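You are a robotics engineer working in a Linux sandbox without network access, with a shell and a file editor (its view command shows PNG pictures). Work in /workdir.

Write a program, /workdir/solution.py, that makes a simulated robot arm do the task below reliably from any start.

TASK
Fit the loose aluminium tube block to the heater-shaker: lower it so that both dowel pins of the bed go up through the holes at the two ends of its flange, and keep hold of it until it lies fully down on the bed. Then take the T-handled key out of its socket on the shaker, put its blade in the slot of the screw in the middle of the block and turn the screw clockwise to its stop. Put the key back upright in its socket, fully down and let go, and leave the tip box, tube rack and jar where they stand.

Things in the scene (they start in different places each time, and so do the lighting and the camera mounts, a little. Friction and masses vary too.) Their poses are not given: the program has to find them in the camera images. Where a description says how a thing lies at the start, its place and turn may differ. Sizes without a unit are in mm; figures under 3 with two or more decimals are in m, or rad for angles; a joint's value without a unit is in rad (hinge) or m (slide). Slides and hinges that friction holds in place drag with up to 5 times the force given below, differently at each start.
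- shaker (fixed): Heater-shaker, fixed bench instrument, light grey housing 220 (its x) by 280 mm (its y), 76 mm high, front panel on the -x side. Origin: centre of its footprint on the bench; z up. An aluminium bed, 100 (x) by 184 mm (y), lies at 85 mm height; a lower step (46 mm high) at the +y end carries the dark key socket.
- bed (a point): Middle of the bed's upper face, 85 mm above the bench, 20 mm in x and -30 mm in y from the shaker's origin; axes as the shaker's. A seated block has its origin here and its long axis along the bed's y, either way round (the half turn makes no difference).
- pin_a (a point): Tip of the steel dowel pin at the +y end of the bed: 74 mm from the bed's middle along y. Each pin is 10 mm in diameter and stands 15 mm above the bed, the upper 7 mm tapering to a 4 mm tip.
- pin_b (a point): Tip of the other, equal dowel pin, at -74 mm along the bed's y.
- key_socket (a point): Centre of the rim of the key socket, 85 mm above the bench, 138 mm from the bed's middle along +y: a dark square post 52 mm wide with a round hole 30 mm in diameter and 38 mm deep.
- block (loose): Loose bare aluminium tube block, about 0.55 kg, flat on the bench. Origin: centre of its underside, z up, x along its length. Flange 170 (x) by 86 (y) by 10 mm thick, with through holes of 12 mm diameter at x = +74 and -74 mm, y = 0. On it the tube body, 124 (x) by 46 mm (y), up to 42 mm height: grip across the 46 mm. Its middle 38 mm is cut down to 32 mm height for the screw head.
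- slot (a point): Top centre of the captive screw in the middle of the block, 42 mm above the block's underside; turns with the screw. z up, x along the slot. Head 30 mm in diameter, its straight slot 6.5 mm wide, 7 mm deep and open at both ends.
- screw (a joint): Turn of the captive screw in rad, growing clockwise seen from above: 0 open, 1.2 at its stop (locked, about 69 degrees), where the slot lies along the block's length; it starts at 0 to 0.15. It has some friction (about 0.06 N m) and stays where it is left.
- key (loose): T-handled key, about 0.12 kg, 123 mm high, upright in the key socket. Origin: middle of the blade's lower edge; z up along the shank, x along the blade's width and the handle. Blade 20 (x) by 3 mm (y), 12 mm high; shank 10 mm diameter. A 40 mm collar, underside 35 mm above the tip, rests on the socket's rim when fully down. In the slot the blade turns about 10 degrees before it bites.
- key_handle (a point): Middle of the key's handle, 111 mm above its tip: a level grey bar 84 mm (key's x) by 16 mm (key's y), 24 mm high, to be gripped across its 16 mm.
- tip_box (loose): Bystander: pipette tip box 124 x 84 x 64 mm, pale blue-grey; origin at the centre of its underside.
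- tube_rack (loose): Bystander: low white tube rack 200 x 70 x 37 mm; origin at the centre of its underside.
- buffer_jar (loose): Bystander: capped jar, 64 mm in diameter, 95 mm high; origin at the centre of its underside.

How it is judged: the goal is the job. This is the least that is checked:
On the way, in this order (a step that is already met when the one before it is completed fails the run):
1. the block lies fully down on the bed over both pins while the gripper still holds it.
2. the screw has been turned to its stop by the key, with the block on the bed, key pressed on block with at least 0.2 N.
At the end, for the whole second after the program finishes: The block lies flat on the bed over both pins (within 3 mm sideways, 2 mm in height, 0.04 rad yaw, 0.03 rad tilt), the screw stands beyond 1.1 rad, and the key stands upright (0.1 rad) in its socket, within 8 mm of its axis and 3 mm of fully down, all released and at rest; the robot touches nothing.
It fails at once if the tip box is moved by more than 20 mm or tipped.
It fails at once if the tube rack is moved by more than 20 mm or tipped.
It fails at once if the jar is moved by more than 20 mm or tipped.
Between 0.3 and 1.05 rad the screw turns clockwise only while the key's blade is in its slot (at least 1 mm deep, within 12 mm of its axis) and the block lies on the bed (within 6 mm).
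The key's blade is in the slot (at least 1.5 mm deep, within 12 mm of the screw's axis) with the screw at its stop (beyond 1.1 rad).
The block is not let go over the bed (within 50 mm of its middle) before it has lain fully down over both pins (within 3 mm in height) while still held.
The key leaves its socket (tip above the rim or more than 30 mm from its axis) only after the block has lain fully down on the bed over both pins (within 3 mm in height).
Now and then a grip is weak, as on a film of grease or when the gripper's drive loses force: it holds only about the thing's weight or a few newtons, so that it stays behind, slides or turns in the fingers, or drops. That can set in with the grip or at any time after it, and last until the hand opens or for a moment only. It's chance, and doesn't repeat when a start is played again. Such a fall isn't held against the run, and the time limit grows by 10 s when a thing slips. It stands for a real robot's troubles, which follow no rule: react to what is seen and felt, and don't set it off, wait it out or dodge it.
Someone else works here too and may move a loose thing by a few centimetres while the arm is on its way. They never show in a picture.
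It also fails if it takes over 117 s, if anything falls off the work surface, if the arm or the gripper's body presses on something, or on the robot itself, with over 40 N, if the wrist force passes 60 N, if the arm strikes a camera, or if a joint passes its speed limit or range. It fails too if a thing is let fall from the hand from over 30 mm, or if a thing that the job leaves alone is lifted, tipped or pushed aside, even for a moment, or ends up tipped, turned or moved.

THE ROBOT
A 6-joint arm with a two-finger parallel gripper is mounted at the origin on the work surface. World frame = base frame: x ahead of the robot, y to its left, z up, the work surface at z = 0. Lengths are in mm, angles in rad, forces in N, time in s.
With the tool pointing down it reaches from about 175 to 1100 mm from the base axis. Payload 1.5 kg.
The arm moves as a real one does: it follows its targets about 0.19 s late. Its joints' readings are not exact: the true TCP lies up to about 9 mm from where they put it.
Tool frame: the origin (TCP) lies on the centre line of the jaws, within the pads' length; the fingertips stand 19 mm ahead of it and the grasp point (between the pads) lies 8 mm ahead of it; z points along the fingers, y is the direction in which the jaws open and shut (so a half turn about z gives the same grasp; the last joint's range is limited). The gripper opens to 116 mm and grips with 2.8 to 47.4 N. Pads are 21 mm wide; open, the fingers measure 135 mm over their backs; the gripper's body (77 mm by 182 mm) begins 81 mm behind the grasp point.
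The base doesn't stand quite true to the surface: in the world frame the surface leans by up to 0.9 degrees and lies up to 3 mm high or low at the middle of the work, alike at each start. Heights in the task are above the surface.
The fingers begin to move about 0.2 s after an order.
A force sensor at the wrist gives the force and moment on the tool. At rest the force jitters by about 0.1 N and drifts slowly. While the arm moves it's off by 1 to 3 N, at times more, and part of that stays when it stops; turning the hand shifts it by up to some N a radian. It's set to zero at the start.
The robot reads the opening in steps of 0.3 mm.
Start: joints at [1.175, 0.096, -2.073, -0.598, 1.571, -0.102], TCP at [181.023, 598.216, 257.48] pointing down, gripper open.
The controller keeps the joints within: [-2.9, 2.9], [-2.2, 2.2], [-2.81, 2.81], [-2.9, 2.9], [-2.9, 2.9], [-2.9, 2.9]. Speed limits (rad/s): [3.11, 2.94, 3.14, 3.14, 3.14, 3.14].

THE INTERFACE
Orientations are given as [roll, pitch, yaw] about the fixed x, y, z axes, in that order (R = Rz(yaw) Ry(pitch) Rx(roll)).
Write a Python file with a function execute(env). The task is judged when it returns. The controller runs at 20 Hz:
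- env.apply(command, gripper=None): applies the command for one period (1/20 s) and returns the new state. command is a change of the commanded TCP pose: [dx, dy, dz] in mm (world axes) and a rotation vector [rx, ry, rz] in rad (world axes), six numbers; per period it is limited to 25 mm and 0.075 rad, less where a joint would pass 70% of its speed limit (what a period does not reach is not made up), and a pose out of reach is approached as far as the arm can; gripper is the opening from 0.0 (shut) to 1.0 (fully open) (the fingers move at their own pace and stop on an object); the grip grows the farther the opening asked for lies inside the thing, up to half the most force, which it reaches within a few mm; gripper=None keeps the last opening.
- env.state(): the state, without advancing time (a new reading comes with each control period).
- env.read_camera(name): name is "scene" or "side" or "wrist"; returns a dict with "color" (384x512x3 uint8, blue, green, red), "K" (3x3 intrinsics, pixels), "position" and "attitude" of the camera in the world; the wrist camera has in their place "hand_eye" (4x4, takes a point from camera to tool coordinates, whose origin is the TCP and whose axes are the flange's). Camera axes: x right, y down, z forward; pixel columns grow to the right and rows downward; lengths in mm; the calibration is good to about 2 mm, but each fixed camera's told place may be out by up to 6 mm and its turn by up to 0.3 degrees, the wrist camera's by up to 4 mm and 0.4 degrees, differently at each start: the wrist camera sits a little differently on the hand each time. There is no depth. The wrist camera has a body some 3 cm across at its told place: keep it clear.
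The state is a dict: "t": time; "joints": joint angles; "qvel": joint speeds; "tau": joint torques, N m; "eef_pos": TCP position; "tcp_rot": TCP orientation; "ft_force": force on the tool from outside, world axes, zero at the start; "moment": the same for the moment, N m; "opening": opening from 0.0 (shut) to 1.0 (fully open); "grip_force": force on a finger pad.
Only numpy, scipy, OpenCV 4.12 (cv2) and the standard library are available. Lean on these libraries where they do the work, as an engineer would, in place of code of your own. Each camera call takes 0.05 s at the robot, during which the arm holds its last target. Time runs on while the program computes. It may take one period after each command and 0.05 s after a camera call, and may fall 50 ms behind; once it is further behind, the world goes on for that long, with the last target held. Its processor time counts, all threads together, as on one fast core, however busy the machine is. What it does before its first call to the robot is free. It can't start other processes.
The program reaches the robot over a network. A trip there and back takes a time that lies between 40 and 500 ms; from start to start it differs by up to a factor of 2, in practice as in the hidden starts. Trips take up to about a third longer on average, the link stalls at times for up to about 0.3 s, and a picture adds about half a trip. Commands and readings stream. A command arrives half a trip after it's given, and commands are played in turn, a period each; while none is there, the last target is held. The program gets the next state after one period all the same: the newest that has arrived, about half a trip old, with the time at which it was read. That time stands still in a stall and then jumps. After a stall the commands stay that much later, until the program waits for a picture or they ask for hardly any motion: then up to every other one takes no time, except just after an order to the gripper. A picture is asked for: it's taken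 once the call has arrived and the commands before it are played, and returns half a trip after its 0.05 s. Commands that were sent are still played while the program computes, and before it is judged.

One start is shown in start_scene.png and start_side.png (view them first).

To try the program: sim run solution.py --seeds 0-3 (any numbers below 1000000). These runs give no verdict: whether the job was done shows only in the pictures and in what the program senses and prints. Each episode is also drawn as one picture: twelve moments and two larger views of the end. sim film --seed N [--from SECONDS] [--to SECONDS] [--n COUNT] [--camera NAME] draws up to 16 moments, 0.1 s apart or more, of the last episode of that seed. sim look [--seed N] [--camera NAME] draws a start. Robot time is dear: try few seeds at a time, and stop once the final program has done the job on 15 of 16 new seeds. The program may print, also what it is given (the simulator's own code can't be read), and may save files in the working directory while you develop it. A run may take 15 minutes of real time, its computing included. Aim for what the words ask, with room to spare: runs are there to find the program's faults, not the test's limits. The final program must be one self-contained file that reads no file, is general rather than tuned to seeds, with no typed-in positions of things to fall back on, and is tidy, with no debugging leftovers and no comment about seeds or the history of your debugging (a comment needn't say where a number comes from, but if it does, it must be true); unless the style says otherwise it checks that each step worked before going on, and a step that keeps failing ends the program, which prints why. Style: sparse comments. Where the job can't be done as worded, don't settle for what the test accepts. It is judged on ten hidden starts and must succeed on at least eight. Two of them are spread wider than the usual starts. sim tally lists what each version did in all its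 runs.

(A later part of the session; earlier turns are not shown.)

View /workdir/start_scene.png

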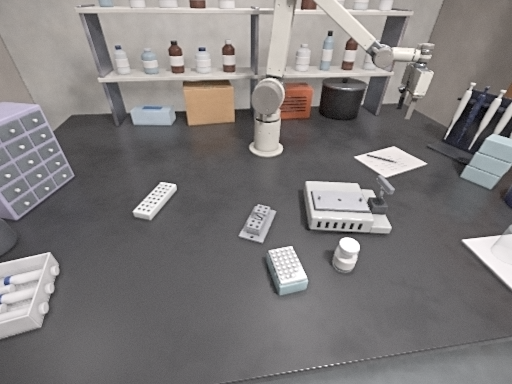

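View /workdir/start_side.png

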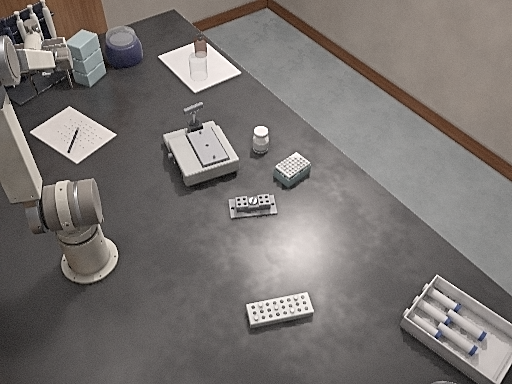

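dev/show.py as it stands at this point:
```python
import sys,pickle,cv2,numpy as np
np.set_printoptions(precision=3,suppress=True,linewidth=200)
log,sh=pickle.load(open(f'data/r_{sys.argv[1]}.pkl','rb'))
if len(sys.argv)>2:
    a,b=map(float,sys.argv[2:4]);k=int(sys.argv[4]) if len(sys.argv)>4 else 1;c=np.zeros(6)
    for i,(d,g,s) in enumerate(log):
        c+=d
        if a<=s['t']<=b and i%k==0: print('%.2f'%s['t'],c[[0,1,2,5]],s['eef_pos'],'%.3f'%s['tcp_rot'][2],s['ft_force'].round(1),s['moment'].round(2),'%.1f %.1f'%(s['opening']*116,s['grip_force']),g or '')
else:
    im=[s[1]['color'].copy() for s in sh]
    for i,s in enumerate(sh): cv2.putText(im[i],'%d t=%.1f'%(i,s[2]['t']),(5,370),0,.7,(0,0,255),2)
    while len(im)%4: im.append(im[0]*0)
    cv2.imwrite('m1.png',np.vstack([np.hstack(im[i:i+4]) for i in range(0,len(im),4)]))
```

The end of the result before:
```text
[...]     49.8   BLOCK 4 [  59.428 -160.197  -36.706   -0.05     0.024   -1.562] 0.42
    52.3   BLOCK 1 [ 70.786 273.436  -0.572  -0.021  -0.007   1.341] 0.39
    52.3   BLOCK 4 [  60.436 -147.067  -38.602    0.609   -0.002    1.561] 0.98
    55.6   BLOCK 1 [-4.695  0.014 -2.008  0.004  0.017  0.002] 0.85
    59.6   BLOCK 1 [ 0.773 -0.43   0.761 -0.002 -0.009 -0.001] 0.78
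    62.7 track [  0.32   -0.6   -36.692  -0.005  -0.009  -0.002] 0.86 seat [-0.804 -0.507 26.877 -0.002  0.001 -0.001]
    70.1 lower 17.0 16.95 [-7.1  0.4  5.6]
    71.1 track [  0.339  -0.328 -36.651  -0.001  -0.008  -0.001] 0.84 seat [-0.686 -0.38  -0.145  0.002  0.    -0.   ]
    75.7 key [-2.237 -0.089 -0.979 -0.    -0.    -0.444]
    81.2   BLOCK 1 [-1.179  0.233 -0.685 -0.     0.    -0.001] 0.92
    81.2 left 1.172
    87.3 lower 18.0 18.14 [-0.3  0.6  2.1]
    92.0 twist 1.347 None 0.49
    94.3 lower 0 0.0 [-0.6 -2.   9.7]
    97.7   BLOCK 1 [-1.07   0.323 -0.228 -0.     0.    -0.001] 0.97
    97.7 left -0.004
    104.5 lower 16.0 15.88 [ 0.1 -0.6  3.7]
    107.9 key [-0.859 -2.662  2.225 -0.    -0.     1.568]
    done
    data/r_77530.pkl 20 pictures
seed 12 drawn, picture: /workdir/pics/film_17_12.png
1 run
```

```bash
cd /workdir; python3 dev/show.py 77530; python3 dev/show.py 77530 18 22 3 | cut -c1-170; echo; python3 dev/show.py 72229 59.5 80 6 | cut -c1-170
```

View /workdir/m1.png

```text
18.02 [ 418.056 -703.74  -103.842    0.56 ] [ 607.16  -156.386  139.268] 1.930 [ 0.4 -0.6 -6.1] [0.06 0.02 0.04] 45.8 23.7 
18.16 [ 408.861 -664.319 -103.567    0.49 ] [ 609.336 -156.711  149.546] 1.926 [ 0.6 -1.8 -6. ] [-0.06 -0.05  0.04] 45.8 23.7 0.39620689655172414
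18.32 [ 399.666 -624.899 -103.292    0.42 ] [ 611.373 -146.694  155.301] 1.902 [ 1.2 -1.9 -6.1] [-0.08 -0.1   0.03] 45.8 23.7 
18.48 [ 390.471 -585.478 -103.016    0.35 ] [ 606.078 -123.173  155.592] 1.860 [ 0.5 -0.9 -7. ] [-0.07 -0.03  0.03] 45.8 23.7 
18.62 [ 381.276 -546.057 -102.741    0.28 ] [596.874 -87.898 154.741] 1.800 [-0.2 -1.9 -6.5] [0.01 0.01 0.04] 45.8 23.7 
18.77 [ 372.082 -506.637 -102.465    0.21 ] [588.601 -50.995 155.237] 1.737 [-0.2 -0.2 -5.8] [ 0.03 -0.03  0.03] 45.8 23.7 
18.83 [ 363.227 -468.676 -102.2      0.142] [584.574 -33.389 155.386] 1.707 [ 0.4  0.7 -6.2] [ 0.03 -0.02  0.03] 45.8 23.7 
19.06 [ 357.097 -442.396 -102.017    0.096] [570.772  25.959 155.826] 1.602 [-0.3  0.3 -6. ] [0.03 0.   0.03] 45.8 4.0 
19.23 [ 354.032 -429.256 -101.925    0.072] [562.554  69.856 158.182] 1.524 [-0.6 -0.3  0.3] [ 0.03 -0.03  0.02] 45.8 0.0 
19.37 [ 353.664 -427.782 -104.772    0.07 ] [554.533 105.881 159.01 ] 1.463 [ 0.   0.6 -0.1] [ 0.1  -0.02 -0.  ] 45.8 0.0 
19.47 [ 353.631 -427.766 -108.2      0.07 ] [550.007 124.138 159.036] 1.434 [-0.3  0.1 -0.3] [ 0.02 -0.01  0.02] 45.8 0.0 
19.63 [ 353.615 -427.758 -109.914    0.07 ] [543.686 149.341 159.077] 1.386 [-0.2 -0.1  0.4] [ 0.03 -0.01  0.01] 45.8 0.0 
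19.82 [ 353.615 -427.758 -109.914    0.07 ] [538.379 167.525 159.103] 1.357 [-0.4  0.4 -0.3] [0.04 0.   0.02] 45.8 0.0 
19.92 [ 353.615 -427.758 -109.914    0.07 ] [537.973 170.022 159.013] 1.351 [-0.5  0.3  0. ] [ 0.03 -0.01  0.01] 45.8 0.0 
20.11 [ 353.615 -427.758 -109.914    0.07 ] [536.217 170.249 152.21 ] 1.346 [-0.9  0.1  0.2] [ 0.01 -0.    0.01] 45.8 0.0 
21.16 [ 353.596 -427.748 -111.914    0.07 ] [534.631 170.465 147.566] 1.346 [-0.2  0.4 -0.1] [ 0.   -0.02  0.  ] 45.8 0.0 
21.27 [ 353.551 -427.726 -116.581    0.07 ] [534.634 170.468 147.579] 1.346 [-0.1  0.3  0. ] [ 0.01 -0.01  0.  ] 45.8 0.0 
21.44 [ 353.522 -427.712 -119.58     0.07 ] [534.646 170.47  147.575] 1.347 [-0.3  0.3 -0. ] [ 0.01 -0.01 -0.01] 45.8 0.0 
21.60 [ 353.519 -427.71  -119.914    0.07 ] [534.798 170.498 146.946] 1.346 [-0.6 -0.2 -0.1] [-0.01 -0.01  0.01] 45.8 0.0 
21.77 [ 353.519 -427.71  -119.914    0.07 ] [534.687 170.475 143.417] 1.347 [-0.9  0.1  0.2] [ 0.   -0.02  0.01] 45.8 0.0 
21.93 [ 353.519 -427.71  -119.914    0.07 ] [534.365 170.408 139.153] 1.347 [-0.   0.2  0.2] [ 0.   -0.02 -0.01] 45.8 0.0 

59.69 [ 340.418 -464.672  -18.424   -2.087] [521.438 133.62  242.668] -0.810 [-2.1  3.7  0.7] [-0.04  0.05  0.04] 15.8 23.6 
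60.03 [ 340.412 -464.668  -15.998   -2.087] [523.02  133.826 242.423] -0.810 [-3.7  3.4  8.5] [-0.13  0.59  0.02] 15.8 23.7 
60.33 [ 340.412 -464.668  -15.998   -2.087] [523.72  133.939 242.333] -0.810 [-4.3  3.6 11.1] [-0.15  0.78  0.04] 15.8 23.7 
60.58 [ 340.417 -464.671  -18.013   -2.087] [521.832 133.681 240.452] -0.810 [-1.3  4.2  0.3] [-0.02 -0.01  0.03] 25.7 0.0 
60.94 [ 340.434 -464.681  -24.864   -2.087] [521.226 133.597 239.992] -0.810 [-1.7  3.9  0.4] [-0.04 -0.02  0.03] 26.0 0.0 
61.23 [ 340.439 -464.684  -26.879   -2.087] [520.947 133.56  238.291] -0.810 [-1.4  3.6  1.1] [-0.04  0.01  0.03] 26.0 0.0 
61.51 [ 340.439 -464.684  -26.879   -2.087] [521.056 133.585 231.371] -0.810 [-1.5  3.7  0.3] [-0.05  0.01  0.01] 26.0 0.0 
61.84 [ 340.439 -464.684  -26.879   -2.087] [521.449 133.628 230.76 ] -0.810 [-1.6  4.1  0.5] [-0.04 -0.01  0.05] 26.0 0.0 
62.12 [ 340.439 -464.684  -26.879   -2.087] [521.5   133.627 230.697] -0.810 [-1.8  3.9  0.7] [-0.04  0.01  0.03] 26.0 0.0 
62.41 [ 340.439 -464.684  -26.879   -2.087] [521.538 133.507 230.691] -0.810 [-1.9  4.1  1. ] [-0.06  0.02  0.02] 15.8 23.6 
62.73 [ 340.44  -464.684  -27.179   -2.087] [521.524 133.512 230.675] -0.810 [-1.9  4.1  0.6] [-0.04  0.03  0.03] 15.8 15.6 
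63.03 [ 340.441 -464.685  -27.539   -2.087] [521.516 133.527 230.682] -0.810 [-1.8  4.   0.6] [-0.05  0.01  0.02] 15.8 15.6 
63.33 [ 340.441 -464.685  -27.899   -2.087] [521.396 133.515 230.033] -0.810 [-1.4  4.5  1.4] [-0.01 -0.04  0.05] 15.8 15.6 
63.60 [ 340.442 -464.686  -28.259   -2.087] [521.49  133.525 229.74 ] -0.810 [-1.8  4.3  0.8] [-0.02  0.01  0.03] 15.8 15.6 
63.93 [ 340.443 -464.686  -28.619   -2.087] [521.636 133.538 229.624] -0.810 [-2.   3.7  1.7] [-0.11  0.08  0.04] 15.8 15.6 
64.23 [ 340.444 -464.687  -28.979   -2.087] [521.324 133.508 228.91 ] -0.810 [-1.6  4.   1.6] [ 0.03 -0.07  0.03] 15.8 15.6 
64.53 [ 340.445 -464.687  -29.339   -2.087] [521.425 133.53  228.66 ] -0.810 [-1.6  4.   1.4] [ 0.   -0.03  0.03] 15.8 15.6 
64.84 [ 340.448 -464.689  -30.399   -2.087] [521.7   133.139 228.473] -0.811 [-1.8  4.3  1.6] [ 0.03 -0.05  0.03] 15.8 15.6 
65.13 [ 340.45  -464.691  -31.487   -2.087] [521.397 133.109 227.525] -0.811 [-2.   4.2  1.5] [ 0.04 -0.1   0.03] 16.1 15.6 
65.42 [ 340.45  -464.691  -31.487   -2.297] [521.477 133.103 226.518] -0.811 [-1.5  3.9  1.9] [-0.02 -0.03  0.05] 16.1 15.6 
65.68 [ 340.45  -464.691  -31.487   -2.507] [521.491 133.109 225.934] -0.882 [-1.6  4.3  1.6] [-0.   -0.06  0.03] 16.1 15.6 
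66.00 [ 340.45  -464.691  -31.487   -2.717] [521.617 133.165 225.925] -1.091 [0.3 5.2 0.2] [ 0.21 -0.44  0.18] 16.4 15.6 
66.34 [ 340.45  -464.691  -31.487   -2.927] [521.646 133.154 225.947] -1.329 [1.2 5.2 0.4] [ 0.11 -0.41  0.16] 16.4 15.6 
66.63 [ 340.45  -464.691  -31.487   -3.137] [521.683 133.158 225.978] -1.525 [1.6 4.8 0.9] [ 0.05 -0.39  0.17] 16.4 15.6 
66.90 [ 340.45  -464.691  -31.487   -3.305] [521.676 133.126 225.977] -1.703 [1.8 4.8 0.7] [-0.02 -0.39  0.16] 16.4 15.6 
67.24 [ 340.45  -464.691  -31.487   -3.344] [521.683 133.114 225.966] -1.937 [2.1 4.7 1. ] [-0.08 -0.32  0.14] 16.4 15.6 
67.52 [ 340.45  -464.691  -31.487   -3.368] [521.66  133.122 225.946] -2.040 [1.8 4.4 0.7] [-0.1  -0.29  0.13] 16.4 15.6 
67.84 [ 340.45  -464.691  -31.487   -3.392] [521.657 133.136 225.95 ] -2.077 [2.2 4.1 1.4] [-0.1  -0.27  0.13] 16.4 15.6 
68.12 [ 340.45  -464.691  -31.487   -3.416] [521.666 133.129 225.952] -2.100 [2.6 4.6 1.3] [-0.11 -0.26  0.13] 16.4 15.6 
68.42 [ 340.45  -464.691  -31.487   -3.44 ] [521.692 133.046 225.979] -2.124 [2.5 4.6 1.3] [-0.09 -0.24  0.13] 16.4 15.6 
68.73 [ 340.45  -464.691  -31.487   -3.464] [521.693 132.966 225.96 ] -2.149 [2.1 4.8 0.8] [-0.08 -0.23  0.12] 16.4 15.6 
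68.99 [ 340.45  -464.691  -31.487   -3.488] [521.585 133.337 225.944] -2.169 [2.3 3.9 0.4] [-0.21 -0.27  0.14] 16.4 15.6 
69.31 [ 340.45  -464.691  -31.487   -3.512] [521.505 133.549 225.921] -2.194 [3.  3.4 0. ] [-0.25 -0.33  0.18] 16.4 15.6 
69.63 [ 340.45  -464.691  -31.487   -3.536] [521.502 133.552 225.92 ] -2.220 [2.6 3.2 0. ] [-0.26 -0.31  0.2 ] 16.7 15.6 
69.92 [ 340.45  -464.691  -31.487   -3.56 ] [521.408 133.546 225.852] -2.243 [2.4 3.6 1.5] [-0.2  -0.24  0.24] 17.0 15.6 
70.23 [ 340.45  -464.691  -31.487   -3.541] [521.385 133.563 225.833] -2.268 [2.4 3.8 1.2] [-0.16 -0.17  0.26] 17.3 15.6 
70.53 [ 340.45  -464.691  -31.487   -3.541] [521.252 133.522 225.748] -2.268 [2.2 3.9 1.6] [-0.19 -0.17  0.25] 17.3 15.6 
70.83 [ 340.451 -464.691  -31.667   -3.541] [521.245 133.548 225.752] -2.264 [2.2 3.9 1.4] [-0.19 -0.19  0.25] 17.3 15.6 
71.12 [ 340.452 -464.691  -32.027   -3.541] [521.242 133.53  225.743] -2.264 [2.6 3.8 1.4] [-0.2  -0.17  0.24] 17.3 15.6 
71.42 [ 340.453 -464.692  -32.387   -3.541] [521.26  133.537 225.741] -2.264 [2.2 3.7 1.4] [-0.2  -0.18  0.24] 17.3 15.6 
71.72 [ 340.454 -464.692  -32.747   -3.541] [521.259 133.538 225.754] -2.264 [2.3 3.7 1.4] [-0.19 -0.18  0.23] 17.3 15.6 
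72.02 [ 340.455 -464.693  -33.107   -3.541] [521.301 133.537 224.901] -2.264 [2.4 3.5 0.9] [-0.2  -0.14  0.26] 17.3 15.6 
72.30 [ 340.455 -464.693  -33.467   -3.541] [521.783 133.608 224.927] -2.264 [1.7 3.6 0.3] [-0.18 -0.06  0.25] 17.0 15.6 
72.60 [ 340.456 -464.694  -33.827   -3.541] [521.851 133.614 224.712] -2.264 [2.  3.7 2.1] [-0.18 -0.09  0.25] 17.0 15.6 
72.92 [ 340.458 -464.695  -34.607   -3.541] [521.549 133.574 223.966] -2.264 [2.  3.6 2. ] [-0.21 -0.13  0.24] 17.0 15.6 
73.23 [ 340.461 -464.697  -35.634   -3.541] [521.495 133.584 223.46 ] -2.264 [2.  3.5 2. ] [-0.22 -0.13  0.24] 17.0 15.6 
73.51 [ 340.463 -464.698  -36.403   -3.541] [521.463 133.557 222.517] -2.264 [2.5 3.3 1.9] [-0.22 -0.12  0.24] 17.0 15.6 
73.81 [ 340.463 -464.698  -36.403   -3.541] [521.475 133.558 221.577] -2.264 [2.1 3.4 1.8] [-0.25 -0.13  0.22] 17.0 15.6 
74.12 [ 340.463 -464.698  -36.403   -3.5  ] [521.455 133.554 221.08 ] -2.264 [2.1 3.5 1.7] [-0.25 -0.13  0.24] 17.0 15.6 
74.41 [ 340.463 -464.698  -36.403   -3.322] [521.464 133.56  221.093] -2.258 [2.1 3.2 1.5] [-0.27 -0.14  0.21] 17.0 15.6 
74.72 [ 340.463 -464.698  -36.403   -3.188] [521.436 133.558 221.067] -2.154 [ 2.   3.6 -0.4] [-0.16 -0.12  0.02] 16.4 15.6 
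75.03 [ 340.463 -464.698  -36.403   -3.176] [521.398 133.757 221.055] -1.979 [1.  4.8 0.5] [-0.06 -0.    0.01] 16.4 15.6 
75.31 [ 340.463 -464.698  -36.403   -3.176] [521.391 133.75  221.021] -1.907 [1.  4.3 0.8] [-0.06 -0.01  0.01] 16.4 15.6 
75.63 [ 340.463 -464.698  -36.403   -3.176] [521.401 133.757 221.044] -1.899 [0.9 4.4 0.7] [-0.06  0.01  0.01] 16.7 7.6 
75.92 [ 340.455 -464.693  -33.228   -3.176] [521.082 133.715 220.704] -1.898 [0.9 4.3 0.3] [-0.04  0.04  0.01] 26.0 0.0 
76.21 [ 340.44  -464.685  -27.514   -3.176] [520.844 133.683 220.48 ] -1.898 [0.7 4.6 0.5] [-0.03  0.01  0.01] 26.0 0.0 
76.53 [ 340.439 -464.684  -26.879   -3.176] [518.763 133.394 221.573] -1.898 [ 0.8  4.6 -0.3] [-0.03  0.03  0.  ] 26.0 0.0 
76.82 [ 340.439 -464.684  -26.879   -3.176] [521.052 133.601 229.706] -1.899 [0.2 4.7 0. ] [-0.03  0.01 -0.  ] 26.0 0.0 
77.07 [ 340.439 -464.684  -26.879   -3.176] [521.176 133.608 230.182] -1.898 [0.5 4.5 0.1] [-0.03  0.03 -0.  ] 26.0 0.0 
77.44 [ 340.439 -464.684  -26.879   -3.176] [521.429 133.61  230.587] -1.899 [0.5 4.6 0.4] [-0.03  0.01 -0.  ] 17.8 0.0 
77.72 [ 340.439 -464.684  -26.999   -3.176] [521.442 133.621 230.596] -1.898 [0.4 4.6 0.2] [-0.03  0.05 -0.  ] 15.8 23.7 
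78.03 [ 340.44  -464.685  -27.359   -3.176] [521.432 133.606 230.591] -1.899 [0.4 4.7 0. ] [-0.03  0.05 -0.  ] 15.8 23.7 
78.32 [ 340.441 -464.685  -27.719   -3.176] [521.437 133.621 230.583] -1.899 [0.3 4.7 0.1] [-0.03  0.03 -0.  ] 15.8 23.7 
78.62 [ 340.442 -464.686  -28.079   -3.176] [521.428 133.621 230.585] -1.899 [0.4 4.6 0. ] [-0.03  0.05  0.  ] 15.8 23.7 
78.89 [ 340.443 -464.686  -28.439   -3.176] [521.434 133.621 230.579] -1.899 [0.3 4.6 0.1] [-0.04  0.07  0.01] 15.8 23.7 
79.21 [ 340.444 -464.687  -28.79    -3.176] [521.766 133.662 230.845] -1.898 [ 0.5  4.5 -0.6] [-0.04  0.04 -0.01] 15.8 23.7 
79.54 [ 340.441 -464.685  -27.697   -3.176] [522.559 133.77  230.407] -1.898 [-1.   4.4  5.9] [-0.1   0.42  0.01] 15.8 23.7 
79.83 [ 340.387 -464.654   -6.351   -3.176] [522.718 133.767 230.387] -1.899 [-0.9  4.5  7. ] [-0.11  0.5  -0.  ] 15.8 23.7
```

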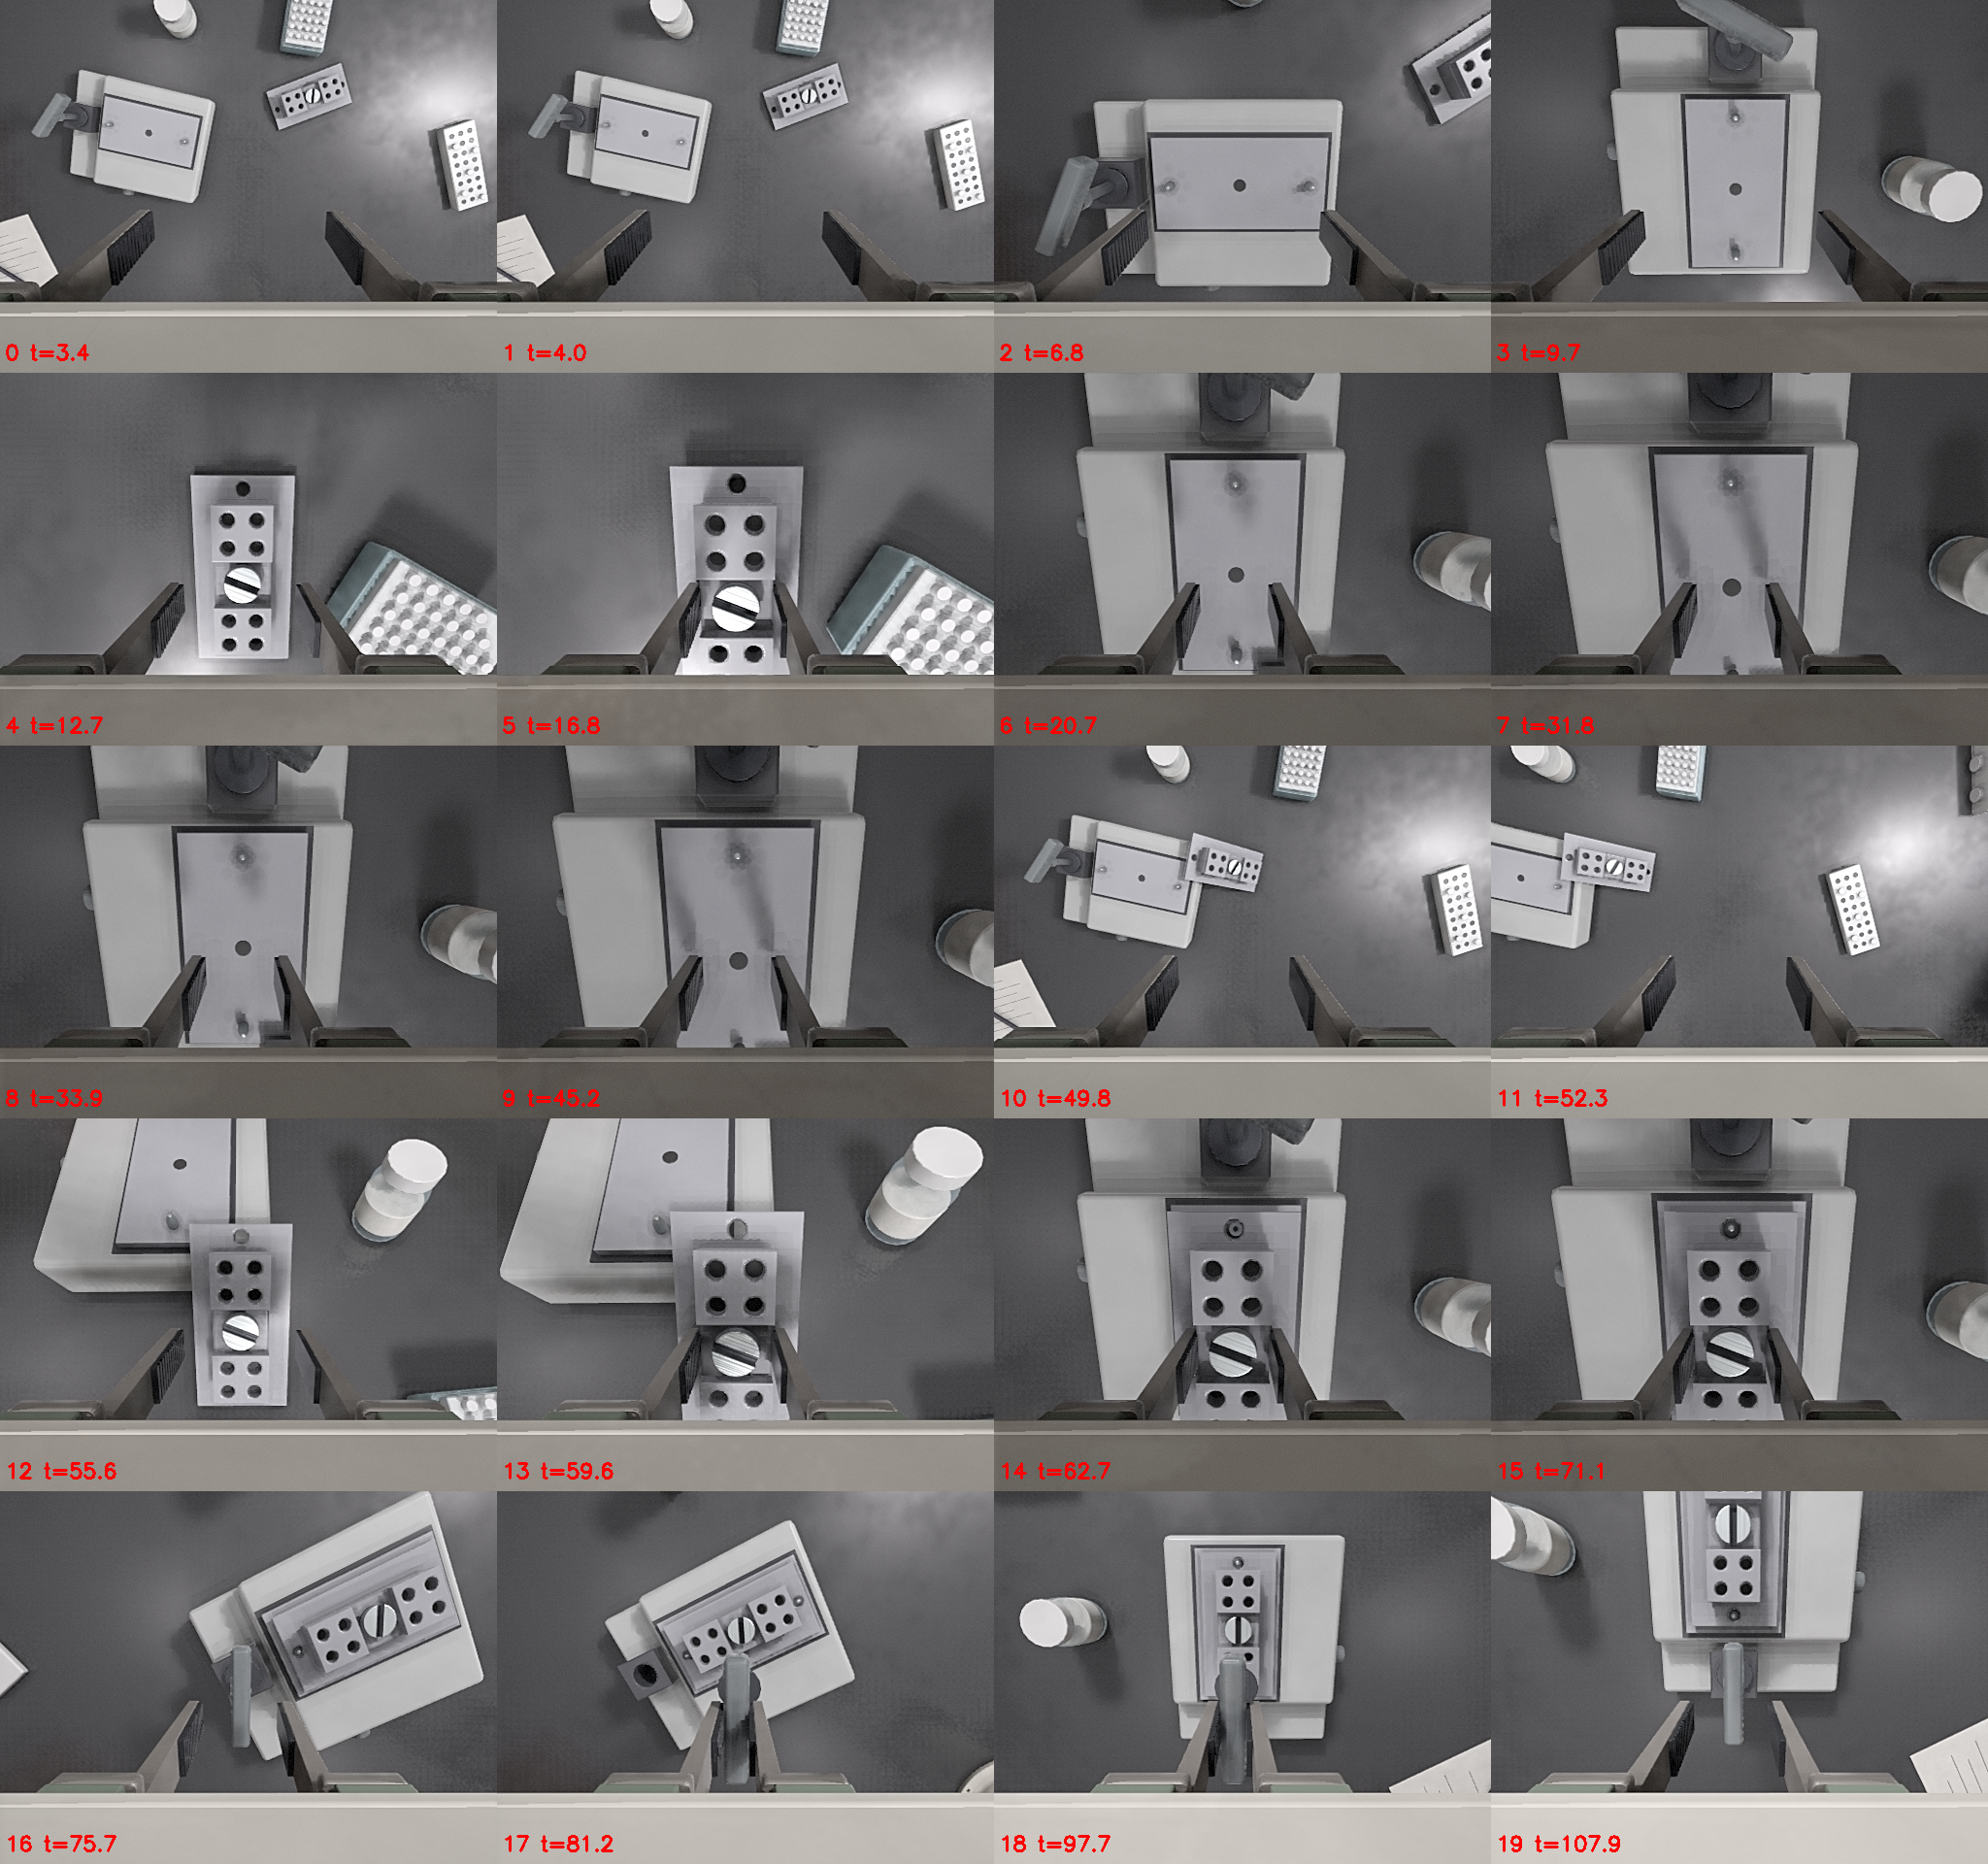

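```bash
cd /workdir; cat > dev/weak.py <<'E'
import glob,pickle,numpy as np,os,sys
for f in sorted(glob.glob('data/r_*.pkl'),key=os.path.getmtime)[-int(sys.argv[1]):]:
    log,sh=pickle.load(open(f,'rb'));cmd=1;ev=[];n=0;last=None;t0=0
    for d,g,s in log:
        if g is not None: cmd=g;t0=s['t'];n+=g==0;last=None
        if cmd==0 and s['t']>t0+1.5:
            w=s['grip_force']<22
            if w and not last: ev.append('%.1f(+%.1f) F=%.1f w=%.0f'%(s['t'],s['t']-t0,s['grip_force'],s['opening']*116))
            if last and not w: ev.append('end %.1f'%s['t'])
            last=w
    print(f,n,'grips',ev)
E
python3 dev/weak.py 30; sim tally
```

```text
data/r_81112.pkl 0 grips []
data/r_72546.pkl 2 grips []
data/r_78659.pkl 2 grips []
data/r_78479.pkl 2 grips []
data/r_78829.pkl 4 grips []
data/r_74202.pkl 3 grips []
data/r_79278.pkl 4 grips []
data/r_77925.pkl 2 grips []
data/r_79322.pkl 2 grips []
data/r_74820.pkl 2 grips []
data/r_72304.pkl 2 grips []
data/r_72229.pkl 5 grips ['63.3(+1.6) F=15.6 w=16']
data/r_77530.pkl 3 grips []
version 1, dev/p0.py: 1 runs, on seeds 0; peak wrist force 0 N, highest fall 0 mm, largest shift of a thing to be left alone 0 mm
version 2, dev/p1.py: 1 runs, on seeds 0; peak wrist force 1 N, highest fall 0 mm, largest shift of a thing to be left alone 0 mm
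version 3, dev/exp.py: 1 runs, on seeds 0; peak wrist force 60 N, highest fall 0 mm, largest shift of a thing to be left alone 0 mm
version 4, dev/exp.py: 1 runs, on seeds 1; peak wrist force 38 N, highest fall 0 mm, largest shift of a thing to be left alone 0 mm
version 5, dev/exp.py: 3 runs, on seeds 1-3; peak wrist force 47 N, highest fall 0 mm, largest shift of a thing to be left alone 0 mm
version 6, dev/exp.py: 4 runs, on seeds 4-7; peak wrist force 21 N, highest fall 1 mm, largest shift of a thing to be left alone 0 mm
version 7, dev/exp.py: 4 runs, on seeds 7-10; peak wrist force 20 N, highest fall 0 mm, largest shift of a thing to be left alone 0 mm
version 8, dev/fa.py: 1 runs, on seeds 11; peak wrist force 18 N, highest fall 0 mm, largest shift of a thing to be left alone 0 mm
version 9, dev/fb.py: 1 runs, on seeds 12; peak wrist force 18 N, highest fall 20 mm, largest shift of a thing to be left alone 0 mm
The program as it stands hasn't run.
```

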